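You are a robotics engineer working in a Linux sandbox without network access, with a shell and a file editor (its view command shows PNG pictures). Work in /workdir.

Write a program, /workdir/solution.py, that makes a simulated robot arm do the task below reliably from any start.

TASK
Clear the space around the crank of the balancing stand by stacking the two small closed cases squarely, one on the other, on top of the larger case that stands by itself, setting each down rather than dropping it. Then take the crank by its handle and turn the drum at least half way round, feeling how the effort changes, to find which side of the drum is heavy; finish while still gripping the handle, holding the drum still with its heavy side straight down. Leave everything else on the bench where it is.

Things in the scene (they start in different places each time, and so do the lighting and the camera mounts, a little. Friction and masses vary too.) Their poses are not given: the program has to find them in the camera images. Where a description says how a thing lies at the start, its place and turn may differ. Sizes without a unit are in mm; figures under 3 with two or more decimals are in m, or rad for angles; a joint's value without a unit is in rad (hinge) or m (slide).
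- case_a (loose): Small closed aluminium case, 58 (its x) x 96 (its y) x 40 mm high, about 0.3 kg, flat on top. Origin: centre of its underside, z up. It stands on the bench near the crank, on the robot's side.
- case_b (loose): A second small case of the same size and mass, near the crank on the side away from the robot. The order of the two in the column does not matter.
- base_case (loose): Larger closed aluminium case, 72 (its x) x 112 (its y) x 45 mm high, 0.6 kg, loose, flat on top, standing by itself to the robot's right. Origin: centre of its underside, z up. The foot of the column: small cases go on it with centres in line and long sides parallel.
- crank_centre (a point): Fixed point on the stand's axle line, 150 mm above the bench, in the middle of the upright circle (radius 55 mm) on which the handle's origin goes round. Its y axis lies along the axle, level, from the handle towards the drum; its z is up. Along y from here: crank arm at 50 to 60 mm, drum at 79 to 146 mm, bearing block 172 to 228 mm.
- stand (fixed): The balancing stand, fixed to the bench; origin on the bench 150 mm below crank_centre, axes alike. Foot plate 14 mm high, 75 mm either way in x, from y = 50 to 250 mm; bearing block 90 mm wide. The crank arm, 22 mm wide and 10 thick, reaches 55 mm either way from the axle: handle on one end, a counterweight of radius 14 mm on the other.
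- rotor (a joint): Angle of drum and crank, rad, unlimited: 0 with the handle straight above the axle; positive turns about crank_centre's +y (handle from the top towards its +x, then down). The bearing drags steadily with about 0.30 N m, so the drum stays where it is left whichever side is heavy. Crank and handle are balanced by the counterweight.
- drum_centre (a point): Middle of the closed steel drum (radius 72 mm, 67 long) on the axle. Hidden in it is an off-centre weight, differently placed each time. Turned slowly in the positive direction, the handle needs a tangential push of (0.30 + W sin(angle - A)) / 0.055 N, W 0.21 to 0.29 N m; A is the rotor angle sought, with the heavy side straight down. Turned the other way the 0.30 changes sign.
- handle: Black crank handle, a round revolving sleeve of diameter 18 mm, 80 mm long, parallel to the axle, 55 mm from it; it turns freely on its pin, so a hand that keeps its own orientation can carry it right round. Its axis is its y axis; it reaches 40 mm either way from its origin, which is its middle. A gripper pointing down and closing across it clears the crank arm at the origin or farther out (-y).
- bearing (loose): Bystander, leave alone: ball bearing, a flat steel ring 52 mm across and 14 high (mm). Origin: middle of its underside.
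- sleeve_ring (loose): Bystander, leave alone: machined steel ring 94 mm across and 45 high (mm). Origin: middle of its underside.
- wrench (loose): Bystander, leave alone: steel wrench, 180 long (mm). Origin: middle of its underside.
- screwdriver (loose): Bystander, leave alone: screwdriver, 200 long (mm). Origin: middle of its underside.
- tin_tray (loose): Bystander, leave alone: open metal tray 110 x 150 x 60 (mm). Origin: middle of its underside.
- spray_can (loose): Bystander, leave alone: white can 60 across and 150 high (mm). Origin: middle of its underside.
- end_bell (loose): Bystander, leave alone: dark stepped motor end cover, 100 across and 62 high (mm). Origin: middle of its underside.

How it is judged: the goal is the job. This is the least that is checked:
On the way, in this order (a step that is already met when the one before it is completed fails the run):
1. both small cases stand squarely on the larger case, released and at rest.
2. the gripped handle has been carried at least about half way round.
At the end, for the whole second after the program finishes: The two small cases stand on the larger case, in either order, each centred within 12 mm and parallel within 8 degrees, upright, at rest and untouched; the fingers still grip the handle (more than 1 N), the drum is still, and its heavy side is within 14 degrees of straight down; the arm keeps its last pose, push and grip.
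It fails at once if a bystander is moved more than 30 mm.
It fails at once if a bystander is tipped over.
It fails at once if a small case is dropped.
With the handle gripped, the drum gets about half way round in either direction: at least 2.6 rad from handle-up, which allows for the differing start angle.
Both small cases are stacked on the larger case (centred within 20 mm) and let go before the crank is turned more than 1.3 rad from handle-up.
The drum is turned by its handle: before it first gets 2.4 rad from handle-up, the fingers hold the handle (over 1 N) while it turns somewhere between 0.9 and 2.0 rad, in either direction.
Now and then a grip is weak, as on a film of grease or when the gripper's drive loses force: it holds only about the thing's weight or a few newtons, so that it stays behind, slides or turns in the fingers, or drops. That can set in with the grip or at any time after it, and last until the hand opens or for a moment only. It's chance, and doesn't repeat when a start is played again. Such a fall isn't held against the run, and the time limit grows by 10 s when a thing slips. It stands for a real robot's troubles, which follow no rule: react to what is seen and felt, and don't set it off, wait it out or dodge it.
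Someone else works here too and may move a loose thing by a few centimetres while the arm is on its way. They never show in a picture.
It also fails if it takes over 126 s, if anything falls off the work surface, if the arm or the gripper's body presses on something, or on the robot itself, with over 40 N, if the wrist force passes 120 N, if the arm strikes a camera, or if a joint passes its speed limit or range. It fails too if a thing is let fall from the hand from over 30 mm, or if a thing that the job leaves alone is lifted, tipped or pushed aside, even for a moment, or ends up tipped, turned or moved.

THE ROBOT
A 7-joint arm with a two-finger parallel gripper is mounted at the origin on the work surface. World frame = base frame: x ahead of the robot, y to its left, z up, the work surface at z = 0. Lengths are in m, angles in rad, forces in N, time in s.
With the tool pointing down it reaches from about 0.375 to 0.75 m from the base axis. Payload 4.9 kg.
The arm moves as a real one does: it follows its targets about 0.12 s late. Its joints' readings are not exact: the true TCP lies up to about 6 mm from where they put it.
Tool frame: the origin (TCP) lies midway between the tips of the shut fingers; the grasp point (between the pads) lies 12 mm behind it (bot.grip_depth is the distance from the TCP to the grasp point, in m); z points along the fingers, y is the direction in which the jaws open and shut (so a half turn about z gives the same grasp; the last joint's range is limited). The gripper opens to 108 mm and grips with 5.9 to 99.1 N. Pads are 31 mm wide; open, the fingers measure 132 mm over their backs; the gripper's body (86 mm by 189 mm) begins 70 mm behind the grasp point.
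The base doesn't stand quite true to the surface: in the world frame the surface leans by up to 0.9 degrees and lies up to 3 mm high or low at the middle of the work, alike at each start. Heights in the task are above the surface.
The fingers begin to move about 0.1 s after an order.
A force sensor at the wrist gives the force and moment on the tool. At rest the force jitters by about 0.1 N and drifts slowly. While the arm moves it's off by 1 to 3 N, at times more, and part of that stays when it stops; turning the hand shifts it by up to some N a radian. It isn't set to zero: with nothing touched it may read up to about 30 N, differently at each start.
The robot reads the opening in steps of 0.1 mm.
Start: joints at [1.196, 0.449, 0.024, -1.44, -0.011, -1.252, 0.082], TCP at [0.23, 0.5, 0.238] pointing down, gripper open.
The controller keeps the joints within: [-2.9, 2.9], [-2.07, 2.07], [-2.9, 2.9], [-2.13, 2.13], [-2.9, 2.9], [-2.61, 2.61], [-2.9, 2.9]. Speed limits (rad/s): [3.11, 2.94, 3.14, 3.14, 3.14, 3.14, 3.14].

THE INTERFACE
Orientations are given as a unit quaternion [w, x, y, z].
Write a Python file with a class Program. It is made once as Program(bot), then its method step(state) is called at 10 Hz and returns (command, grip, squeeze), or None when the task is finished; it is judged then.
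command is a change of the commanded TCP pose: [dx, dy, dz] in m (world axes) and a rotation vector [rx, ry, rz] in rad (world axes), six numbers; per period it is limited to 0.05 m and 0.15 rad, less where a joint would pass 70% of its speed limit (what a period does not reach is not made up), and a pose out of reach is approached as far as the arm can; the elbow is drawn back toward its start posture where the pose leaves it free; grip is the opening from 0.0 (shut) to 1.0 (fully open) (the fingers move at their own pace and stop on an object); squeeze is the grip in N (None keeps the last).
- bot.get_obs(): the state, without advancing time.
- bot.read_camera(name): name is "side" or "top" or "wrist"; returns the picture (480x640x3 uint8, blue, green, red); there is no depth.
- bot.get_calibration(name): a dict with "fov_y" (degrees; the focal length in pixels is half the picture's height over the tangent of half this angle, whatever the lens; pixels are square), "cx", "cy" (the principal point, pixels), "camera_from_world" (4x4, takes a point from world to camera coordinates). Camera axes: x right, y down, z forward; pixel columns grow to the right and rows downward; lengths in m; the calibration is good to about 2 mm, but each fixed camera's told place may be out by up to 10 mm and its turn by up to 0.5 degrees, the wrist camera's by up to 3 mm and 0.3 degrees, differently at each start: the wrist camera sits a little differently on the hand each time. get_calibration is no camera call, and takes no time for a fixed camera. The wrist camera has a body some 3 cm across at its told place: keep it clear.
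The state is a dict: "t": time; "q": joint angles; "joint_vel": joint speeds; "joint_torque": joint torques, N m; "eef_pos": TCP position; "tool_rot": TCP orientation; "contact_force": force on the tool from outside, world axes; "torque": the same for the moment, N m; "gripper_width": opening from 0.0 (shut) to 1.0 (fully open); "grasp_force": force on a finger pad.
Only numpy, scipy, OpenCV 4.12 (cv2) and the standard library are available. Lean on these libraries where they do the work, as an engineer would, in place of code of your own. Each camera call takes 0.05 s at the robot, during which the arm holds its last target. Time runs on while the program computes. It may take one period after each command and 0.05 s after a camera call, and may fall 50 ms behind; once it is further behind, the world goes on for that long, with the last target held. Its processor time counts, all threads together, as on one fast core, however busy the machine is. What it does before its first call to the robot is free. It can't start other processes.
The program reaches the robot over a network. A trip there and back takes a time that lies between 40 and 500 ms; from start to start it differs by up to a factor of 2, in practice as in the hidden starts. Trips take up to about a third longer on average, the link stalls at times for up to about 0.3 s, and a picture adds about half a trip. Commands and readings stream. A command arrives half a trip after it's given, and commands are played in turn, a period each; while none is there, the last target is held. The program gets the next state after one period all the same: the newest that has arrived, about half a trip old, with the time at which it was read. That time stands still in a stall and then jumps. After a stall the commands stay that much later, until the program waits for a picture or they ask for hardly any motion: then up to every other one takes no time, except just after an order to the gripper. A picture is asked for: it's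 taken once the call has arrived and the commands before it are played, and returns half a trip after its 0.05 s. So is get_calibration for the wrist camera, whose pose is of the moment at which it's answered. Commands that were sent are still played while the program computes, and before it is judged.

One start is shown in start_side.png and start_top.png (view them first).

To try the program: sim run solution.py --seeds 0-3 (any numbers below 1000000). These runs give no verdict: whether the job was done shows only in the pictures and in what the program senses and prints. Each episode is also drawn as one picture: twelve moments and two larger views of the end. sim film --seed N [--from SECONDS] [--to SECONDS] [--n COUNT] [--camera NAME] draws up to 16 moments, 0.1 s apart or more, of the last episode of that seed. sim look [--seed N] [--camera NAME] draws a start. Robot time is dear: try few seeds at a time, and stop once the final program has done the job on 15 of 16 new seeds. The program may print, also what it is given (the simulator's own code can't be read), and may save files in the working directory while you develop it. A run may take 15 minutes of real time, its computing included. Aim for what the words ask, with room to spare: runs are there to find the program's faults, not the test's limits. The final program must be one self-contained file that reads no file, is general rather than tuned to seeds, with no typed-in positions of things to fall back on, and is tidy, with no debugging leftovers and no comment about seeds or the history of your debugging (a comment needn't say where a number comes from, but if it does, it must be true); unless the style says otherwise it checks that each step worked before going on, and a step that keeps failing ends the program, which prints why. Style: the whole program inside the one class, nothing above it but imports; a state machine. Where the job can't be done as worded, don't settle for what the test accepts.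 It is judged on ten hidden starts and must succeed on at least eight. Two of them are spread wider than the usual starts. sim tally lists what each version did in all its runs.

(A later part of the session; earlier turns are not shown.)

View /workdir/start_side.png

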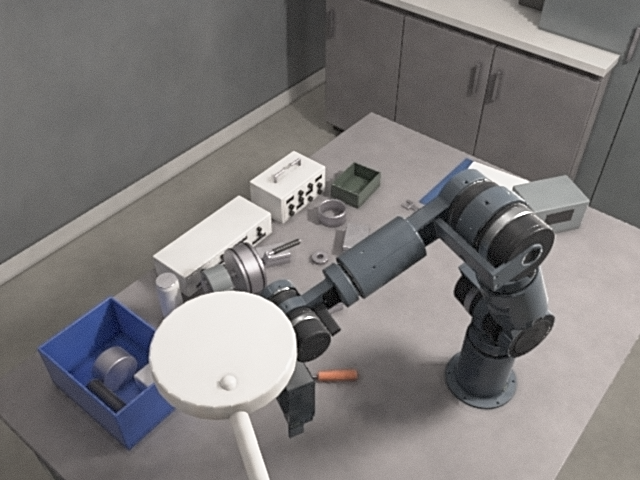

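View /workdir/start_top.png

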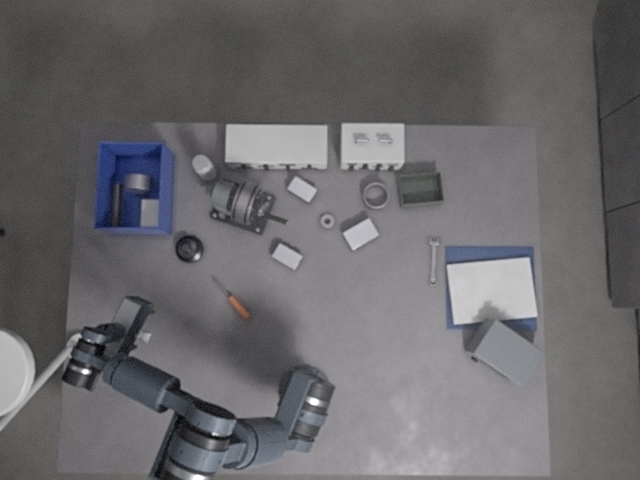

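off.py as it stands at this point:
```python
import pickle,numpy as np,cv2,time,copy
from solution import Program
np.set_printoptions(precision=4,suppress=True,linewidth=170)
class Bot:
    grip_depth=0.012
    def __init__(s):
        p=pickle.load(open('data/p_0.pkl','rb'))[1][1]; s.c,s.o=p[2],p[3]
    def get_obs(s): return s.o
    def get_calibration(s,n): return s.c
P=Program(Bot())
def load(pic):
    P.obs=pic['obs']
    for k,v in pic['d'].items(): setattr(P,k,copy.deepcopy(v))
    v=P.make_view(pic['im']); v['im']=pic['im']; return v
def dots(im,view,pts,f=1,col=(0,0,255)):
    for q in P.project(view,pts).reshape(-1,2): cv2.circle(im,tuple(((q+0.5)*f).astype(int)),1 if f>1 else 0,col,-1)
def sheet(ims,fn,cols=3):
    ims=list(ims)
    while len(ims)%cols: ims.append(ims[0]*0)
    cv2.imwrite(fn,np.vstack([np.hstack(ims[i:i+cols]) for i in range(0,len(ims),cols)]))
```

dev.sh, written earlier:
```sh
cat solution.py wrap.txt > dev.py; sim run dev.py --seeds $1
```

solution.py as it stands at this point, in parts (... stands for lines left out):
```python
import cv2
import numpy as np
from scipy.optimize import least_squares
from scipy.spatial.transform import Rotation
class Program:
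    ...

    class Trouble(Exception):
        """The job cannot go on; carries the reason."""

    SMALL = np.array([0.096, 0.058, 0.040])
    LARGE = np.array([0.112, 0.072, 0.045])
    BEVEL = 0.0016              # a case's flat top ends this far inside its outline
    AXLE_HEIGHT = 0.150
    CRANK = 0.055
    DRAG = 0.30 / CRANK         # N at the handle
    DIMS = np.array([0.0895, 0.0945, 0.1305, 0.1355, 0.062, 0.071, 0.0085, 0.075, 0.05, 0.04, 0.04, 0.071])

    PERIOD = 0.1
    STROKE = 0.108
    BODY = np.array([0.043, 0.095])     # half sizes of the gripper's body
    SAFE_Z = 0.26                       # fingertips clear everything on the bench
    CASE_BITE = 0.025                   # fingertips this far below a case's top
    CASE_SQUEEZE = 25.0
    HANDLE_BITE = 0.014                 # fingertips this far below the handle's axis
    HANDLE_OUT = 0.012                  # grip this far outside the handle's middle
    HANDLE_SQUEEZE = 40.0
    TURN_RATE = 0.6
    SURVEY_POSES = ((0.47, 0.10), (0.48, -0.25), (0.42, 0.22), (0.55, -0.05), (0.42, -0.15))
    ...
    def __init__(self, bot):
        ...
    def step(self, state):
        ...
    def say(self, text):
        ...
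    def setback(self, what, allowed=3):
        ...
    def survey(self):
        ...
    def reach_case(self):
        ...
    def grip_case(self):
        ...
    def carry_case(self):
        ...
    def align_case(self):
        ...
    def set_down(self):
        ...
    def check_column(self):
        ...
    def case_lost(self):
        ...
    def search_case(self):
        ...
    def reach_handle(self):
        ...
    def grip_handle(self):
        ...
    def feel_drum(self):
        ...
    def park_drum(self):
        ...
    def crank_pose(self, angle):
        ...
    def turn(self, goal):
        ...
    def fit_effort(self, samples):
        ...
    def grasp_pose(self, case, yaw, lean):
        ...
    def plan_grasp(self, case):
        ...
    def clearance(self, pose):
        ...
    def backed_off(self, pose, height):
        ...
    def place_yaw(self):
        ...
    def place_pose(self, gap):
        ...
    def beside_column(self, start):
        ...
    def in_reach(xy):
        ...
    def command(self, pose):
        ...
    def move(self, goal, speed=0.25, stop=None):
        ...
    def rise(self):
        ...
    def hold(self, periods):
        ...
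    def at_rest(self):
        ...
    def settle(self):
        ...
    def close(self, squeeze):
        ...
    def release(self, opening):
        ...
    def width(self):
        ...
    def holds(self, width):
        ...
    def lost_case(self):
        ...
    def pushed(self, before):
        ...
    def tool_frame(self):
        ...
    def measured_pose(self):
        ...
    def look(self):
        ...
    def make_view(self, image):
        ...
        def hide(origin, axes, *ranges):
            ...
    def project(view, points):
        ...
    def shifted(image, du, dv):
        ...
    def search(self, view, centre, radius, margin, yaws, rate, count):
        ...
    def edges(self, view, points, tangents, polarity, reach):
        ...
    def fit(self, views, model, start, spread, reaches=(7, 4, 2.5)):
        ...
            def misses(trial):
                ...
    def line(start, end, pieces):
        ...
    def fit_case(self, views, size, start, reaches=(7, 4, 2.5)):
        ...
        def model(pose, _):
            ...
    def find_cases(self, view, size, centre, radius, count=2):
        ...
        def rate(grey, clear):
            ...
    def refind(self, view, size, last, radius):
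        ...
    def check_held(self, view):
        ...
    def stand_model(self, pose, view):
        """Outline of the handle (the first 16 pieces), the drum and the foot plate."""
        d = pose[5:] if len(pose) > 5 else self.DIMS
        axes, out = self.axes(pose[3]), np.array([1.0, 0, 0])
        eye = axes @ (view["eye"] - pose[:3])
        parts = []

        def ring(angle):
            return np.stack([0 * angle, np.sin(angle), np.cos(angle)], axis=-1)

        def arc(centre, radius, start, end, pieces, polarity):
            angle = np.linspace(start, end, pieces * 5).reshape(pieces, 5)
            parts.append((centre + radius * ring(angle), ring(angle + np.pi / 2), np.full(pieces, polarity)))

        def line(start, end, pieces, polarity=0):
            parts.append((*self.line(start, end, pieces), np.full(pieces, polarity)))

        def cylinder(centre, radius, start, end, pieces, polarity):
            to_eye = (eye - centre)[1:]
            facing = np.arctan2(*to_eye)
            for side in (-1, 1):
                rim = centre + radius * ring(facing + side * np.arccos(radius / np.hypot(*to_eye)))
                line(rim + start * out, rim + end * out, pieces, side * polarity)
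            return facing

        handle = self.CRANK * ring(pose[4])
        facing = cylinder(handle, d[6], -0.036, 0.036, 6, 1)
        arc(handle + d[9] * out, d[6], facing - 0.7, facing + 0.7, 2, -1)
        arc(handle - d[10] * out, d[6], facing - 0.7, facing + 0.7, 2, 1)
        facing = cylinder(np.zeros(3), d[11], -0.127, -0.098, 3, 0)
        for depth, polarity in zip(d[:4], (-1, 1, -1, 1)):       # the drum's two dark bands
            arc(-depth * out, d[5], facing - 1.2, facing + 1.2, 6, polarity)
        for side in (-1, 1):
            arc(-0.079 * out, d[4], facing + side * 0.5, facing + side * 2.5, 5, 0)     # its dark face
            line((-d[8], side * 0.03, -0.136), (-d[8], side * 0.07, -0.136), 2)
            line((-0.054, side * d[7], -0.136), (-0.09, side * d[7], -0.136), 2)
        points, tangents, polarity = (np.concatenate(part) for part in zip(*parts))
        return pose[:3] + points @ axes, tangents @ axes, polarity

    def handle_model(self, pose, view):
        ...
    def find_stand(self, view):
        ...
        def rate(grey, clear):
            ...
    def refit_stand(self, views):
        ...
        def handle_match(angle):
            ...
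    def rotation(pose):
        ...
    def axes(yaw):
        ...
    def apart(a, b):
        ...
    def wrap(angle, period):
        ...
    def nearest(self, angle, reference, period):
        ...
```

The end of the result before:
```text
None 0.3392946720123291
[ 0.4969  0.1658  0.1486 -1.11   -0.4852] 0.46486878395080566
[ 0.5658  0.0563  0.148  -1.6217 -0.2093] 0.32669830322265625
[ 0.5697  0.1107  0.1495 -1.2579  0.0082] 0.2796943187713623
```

```bash
cd /workdir; cat > t3.py <<'E'
from off import *
init=[[0.485,0.110,0.152,-0.865,0.42],[0.4969,0.1658,0.152,-1.11,-0.485],[0.5658,0.0563,0.152,-1.62,-0.21],[0.5697,0.1107,0.152,-1.258,0.008]]
out=[]
for i in range(4):
    vs=[]
    for j in (3,4,1):
        p=pickle.load(open(f'data/p_{i}.pkl','rb'))[1][j]; P.obs=p[3]; v=P.make_view(p[1]); v['im']=p[1]; vs.append(v)
    s,g,seen=P.fit(vs,P.stand_model,init[i],np.array([.02,.02,.005,.2,.3]),(10,7,4))
    s,g,seen=P.fit(vs,P.stand_model,np.r_[s,P.DIMS],np.r_[[.02,.02,.005,.2,.3],np.full(12,0.002)],(5,4,3))
    print(s,g.sum(),seen.sum())
    for v in vs[1:]:
        im=cv2.resize(v['im'],None,fx=3,fy=3,interpolation=cv2.INTER_CUBIC); dots(im,v,P.stand_model(s,v)[0],3); 
        c=np.clip(P.project(v,s[:3]-0.05*P.axes(s[3])[0])*3,(450,300),(1400,800)).astype(int); out.append(im[c[1]-250:c[1]+250,c[0]-450:c[0]+450])
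sheet(out,'m.png',2)
E
python3 t3.py
```

View /workdir/m.png

```text
[ 0.4887  0.11    0.1609 -0.8582  0.432   0.0891  0.095   0.128   0.1342  0.06    0.0681  0.0074  0.0727  0.0473  0.0432  0.037   0.0713] 53 56
[ 0.4965  0.1657  0.1518 -1.1111 -0.4609  0.0886  0.0948  0.128   0.1351  0.0609  0.0697  0.0081  0.0714  0.0481  0.0433  0.0358  0.0698] 56 58
[ 0.5669  0.0565  0.1566 -1.622  -0.2044  0.0887  0.0946  0.128   0.1346  0.0601  0.0687  0.0076  0.0735  0.0475  0.0422  0.0361  0.0684] 54 64
[ 0.5707  0.1105  0.1551 -1.2525  0.0144  0.0896  0.0957  0.129   0.1352  0.0605  0.0688  0.0077  0.074   0.0479  0.0408  0.0372  0.0691] 58 64
```

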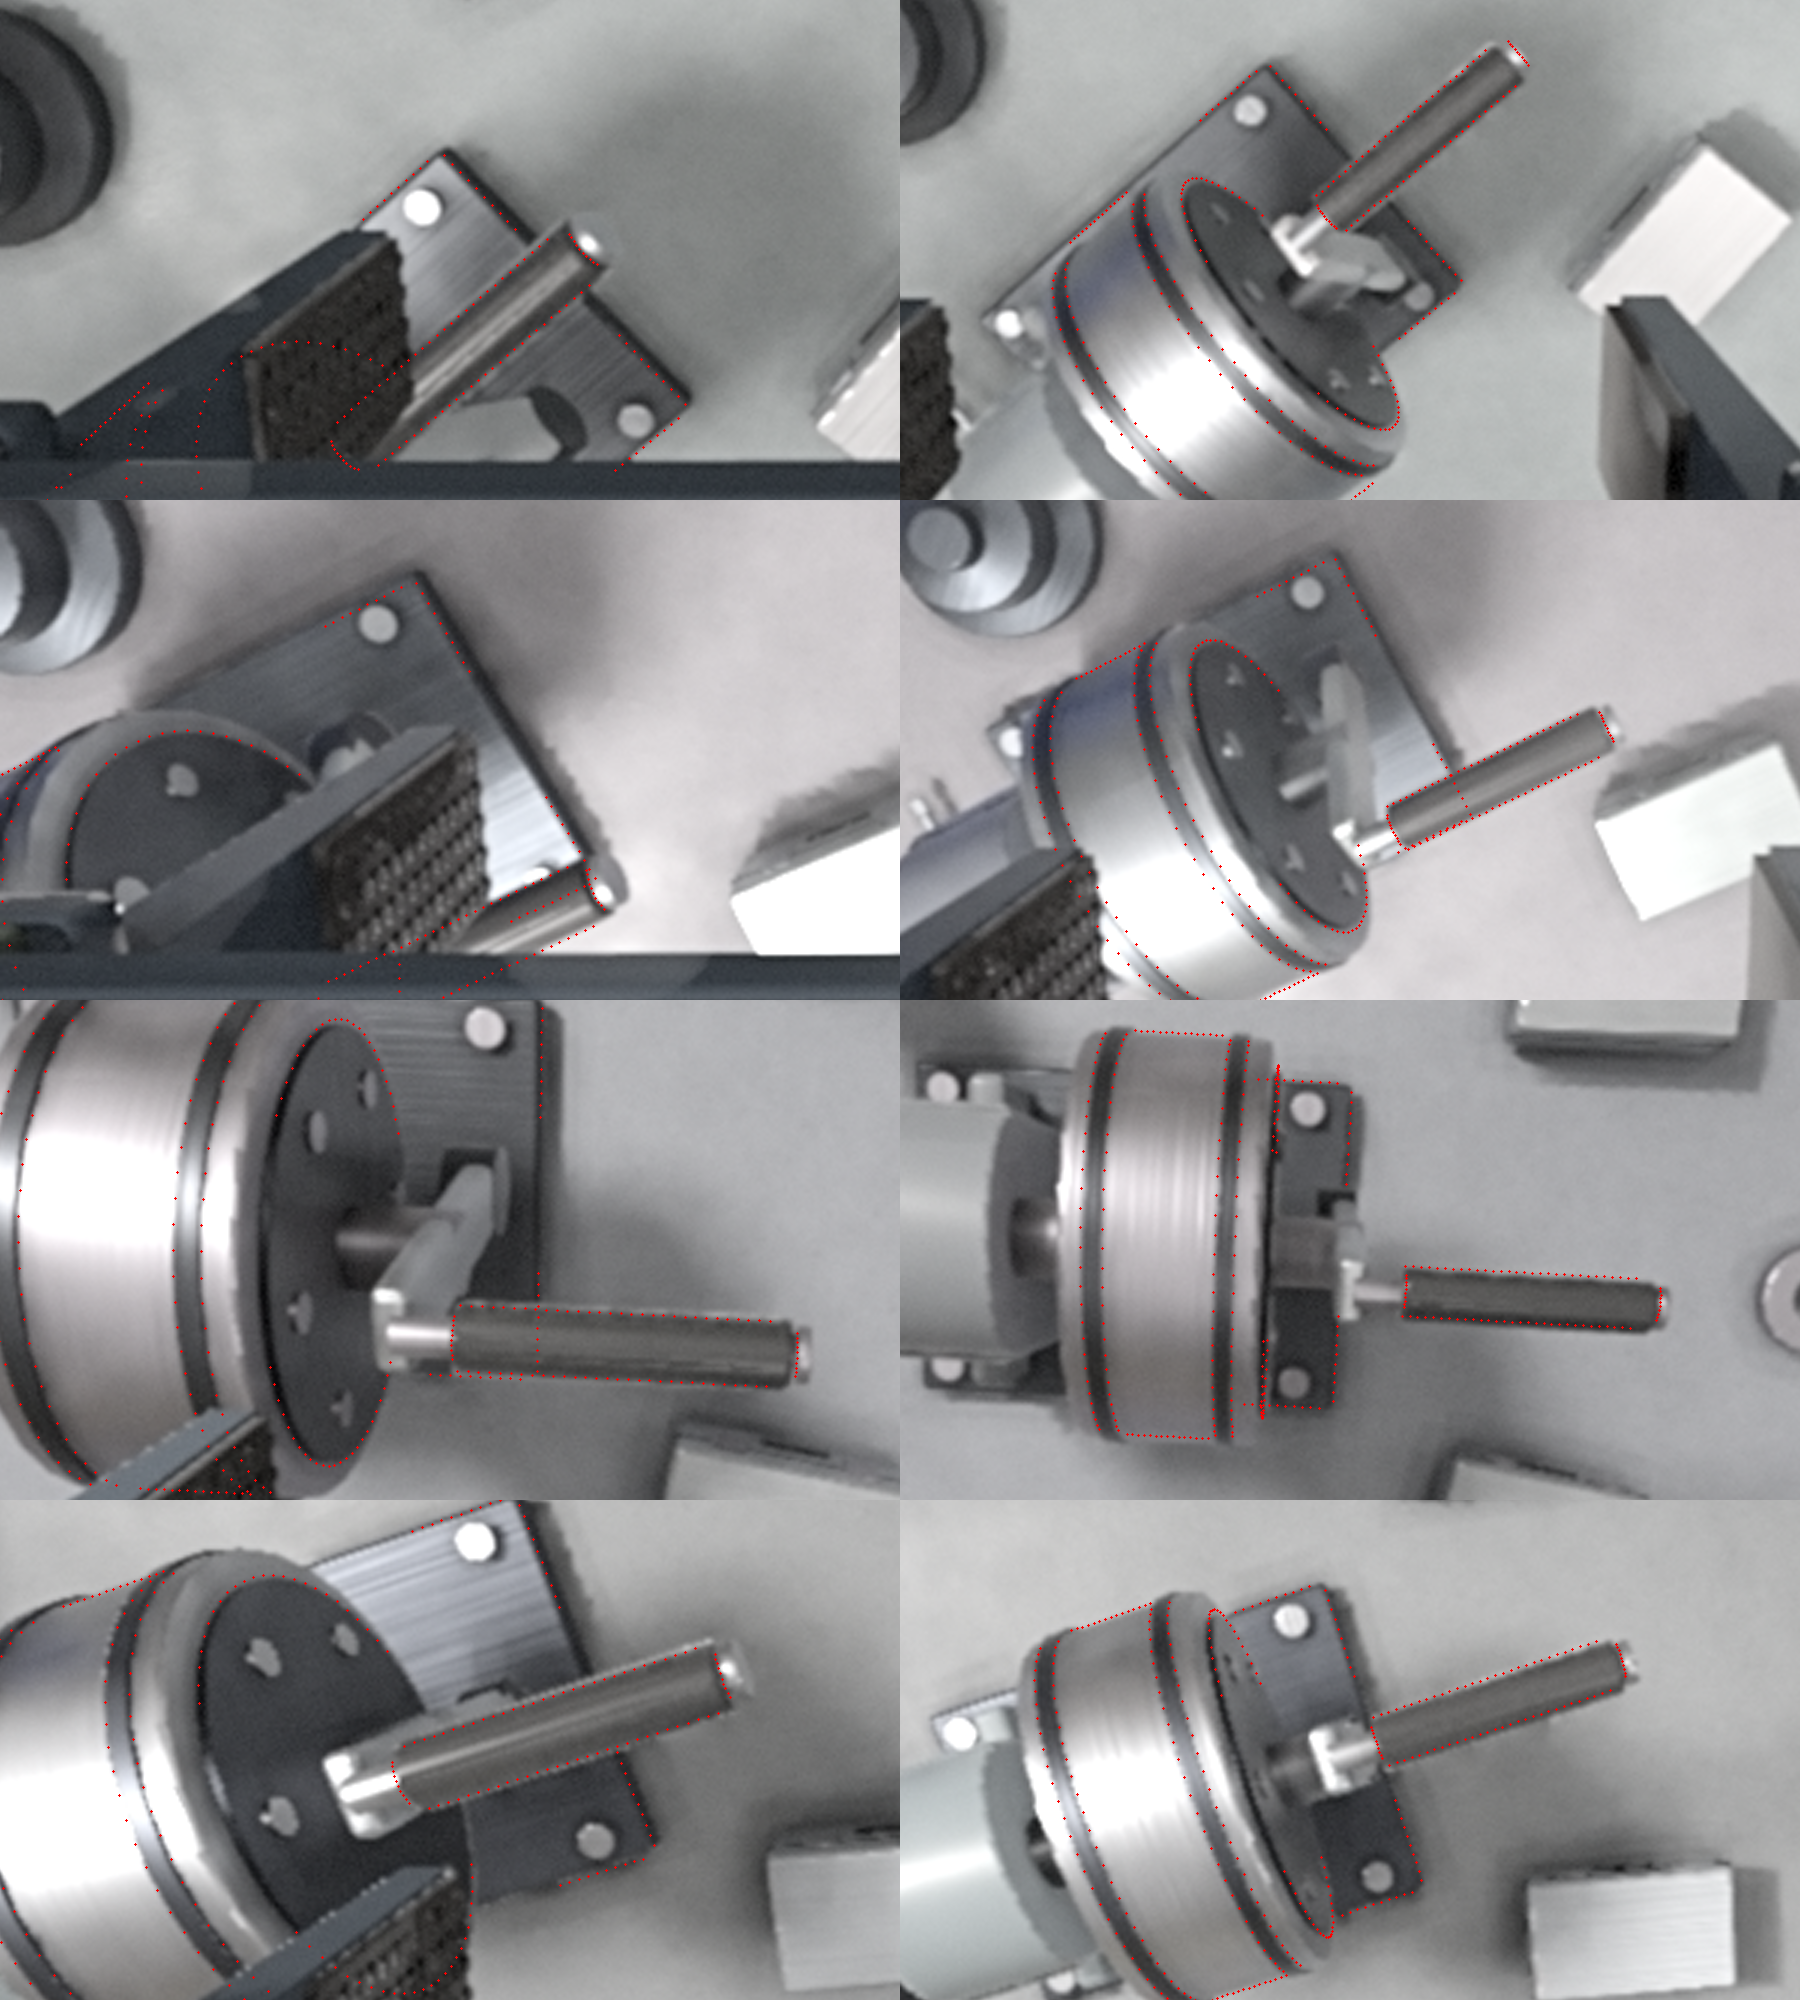

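```bash
cd /workdir; sed -i 's|DIMS = .*|DIMS = np.array([0.0919, 0.098, 0.1312, 0.1377, 0.0604, 0.069, 0.008, 0.0735, 0.0507, 0.0394, 0.0394, 0.069])|; s|arc(-0.079 \* out|arc(-0.082 * out|; s|AXLE_HEIGHT = 0.150|AXLE_HEIGHT = 0.150|' solution.py
python3 -c "
from off import *
for i in range(4):
    p=pickle.load(open(f'data/p_{i}.pkl','rb'))[1][1]; P.obs=p[3]; v=P.make_view(p[1]); t=time.time(); print(P.find_stand(v),time.time()-t)
"; sh dev.sh 1
```

```text
None 0.3607451915740967
[ 0.4982  0.1627  0.153  -1.1117 -0.4607] 0.3707864284515381
[ 0.5622  0.0539  0.1536 -1.6146 -0.1424] 0.2517359256744385
[ 0.5706  0.1086  0.1533 -1.2576  0.0047] 0.2683677673339844
seed 1: ran (36.5 s, 2.28 s of it while the program computed)
  peaks (forces smoothed over 0.04 s; joint_speed as a share of its limit): {'wrist_N': 1.84, 'joint_speed': 0.43}
  printed:
       3.1 s  arm short of target [-0.0044  0.0076 -0.0036  0.     -0.001 ]
       6.2 s  found stand [ 0.498  0.163  0.154 -1.11  -0.462], larger case [ 0.546 -0.336  0.045  1.731], small cases [0.409 0.063 0.045 1.994] [0.638 0.156 0.048 2.06 ]
      10.2 s  case seen at [0.4128 0.0625 0.0431 2.0072], 4 mm from where expected
      11.9 s  the case is not where it was last seen; trying again
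      17.9 s  case seen at [0.4125 0.0622 0.0427 2.0002], 4 mm from where expected
      19.6 s  the case is not where it was last seen; trying again
      25.6 s  case seen at [0.4123 0.0627 0.0421 1.9994], 4 mm from where expected
      27.4 s  the case is not where it was last seen; trying again
      33.3 s  case seen at [0.4124 0.0624 0.0426 1.998 ], 4 mm from where expected
      35.0 s  giving up: the case is not where it was last seen, 4 times
    saved data/r_21406624.pkl
seed 1 drawn, picture: /workdir/pics/film_6_1.png
1 run
```

```bash
cd /workdir; cat > show.py <<'E'
from off import *
import sys
L,pics,said=pickle.load(open(sys.argv[1],'rb'))
idx=eval(sys.argv[2]) if len(sys.argv)>2 else range(len(pics))
out=[]
for i in idx:
    if i>=len(pics): break
    v=load(pics[i]); im=v['im'].copy(); cs,_=cv2.findContours((v['clear']>0).astype(np.uint8),cv2.RETR_LIST,cv2.CHAIN_APPROX_SIMPLE); cv2.drawContours(im,cs,-1,(0,200,0),1)
    cv2.putText(im,'%d %s %.1f'%(i,pics[i]['state'],pics[i]['obs']['t']),(5,365),0,0.7,(0,255,255),2); out.append(im[:375])
sheet(out,'m.png')
E
python3 show.py data/r_21406624.pkl "range(6)"
```

View /workdir/m.png

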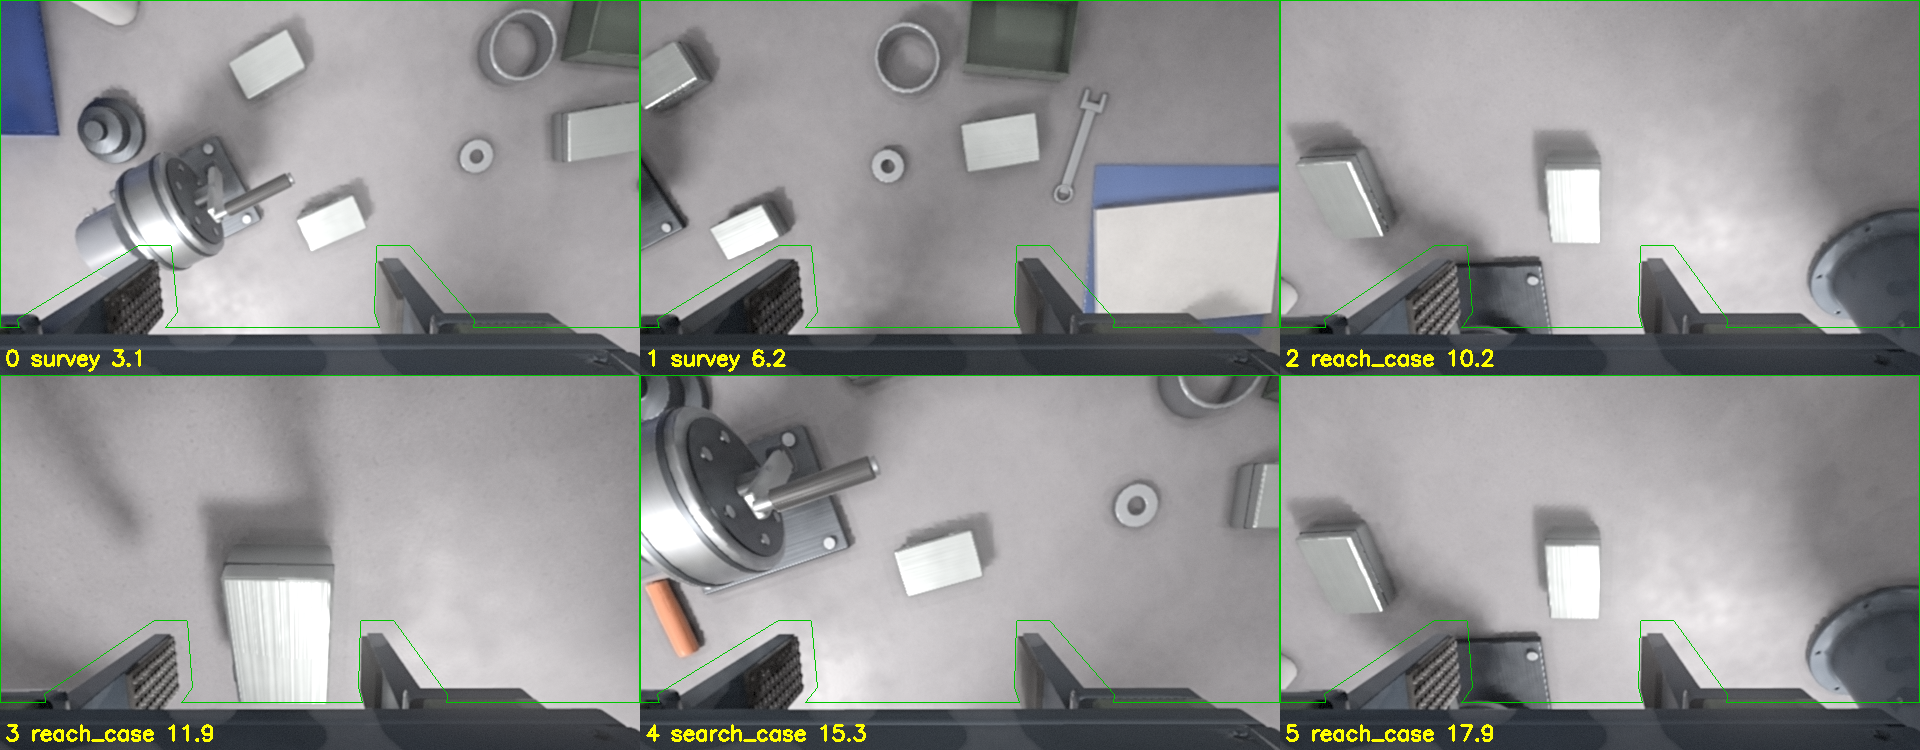

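```bash
cd /workdir; cat > t4.py <<'E'
from off import *
L,pics,said=pickle.load(open('data/r_21406624.pkl','rb'))
of=P.fit
def f(views,model,start,*a):
    r=of(views,model,start,*a); print(np.array(start),r[0],''.join('#' if g else '.' if s else ' ' for g,s in zip(r[1],r[2]))); return r
P.fit=f
v=load(pics[3]); print(P.find_cases(v,P.SMALL,P.loose[0][:3],0.06))
P.fit_case([v],P.SMALL,P.loose[0])
P.image_from_tool=Program(Bot()).image_from_tool
p=pickle.load(open(f'data/p_0.pkl','rb'))[1][1]; P.obs=p[3]; v=P.make_view(p[1]); print(P.find_stand(v))
E
python3 t4.py
```

```text
[0.3443 0.0768 0.0431 2.0071] [0.346  0.0776 0.0431 1.9943]             .####         
[0.4383 0.1303 0.0431 2.0944] [0.4421 0.132  0.0432 2.011 ]      ###..                
[]
[0.4128 0.0625 0.0431 2.0072] [0.412  0.0641 0.0396 1.9946] #####################     
[ 0.4948  0.1262  0.205  -0.576 ] [ 0.4978  0.1285  0.205  -0.7182] #...##....#...##
[ 0.6474  0.2765  0.205  -0.2618] [ 0.6495  0.2794  0.205  -0.6602] ..####..........
[ 0.4599  0.1168  0.205  -2.4609] [ 0.4561  0.1174  0.2049 -2.4545] #.#...####....##
[ 0.5243  0.0944  0.205  -0.9948] [ 0.5281  0.0975  0.2049 -0.8744] ####..####......
None
```

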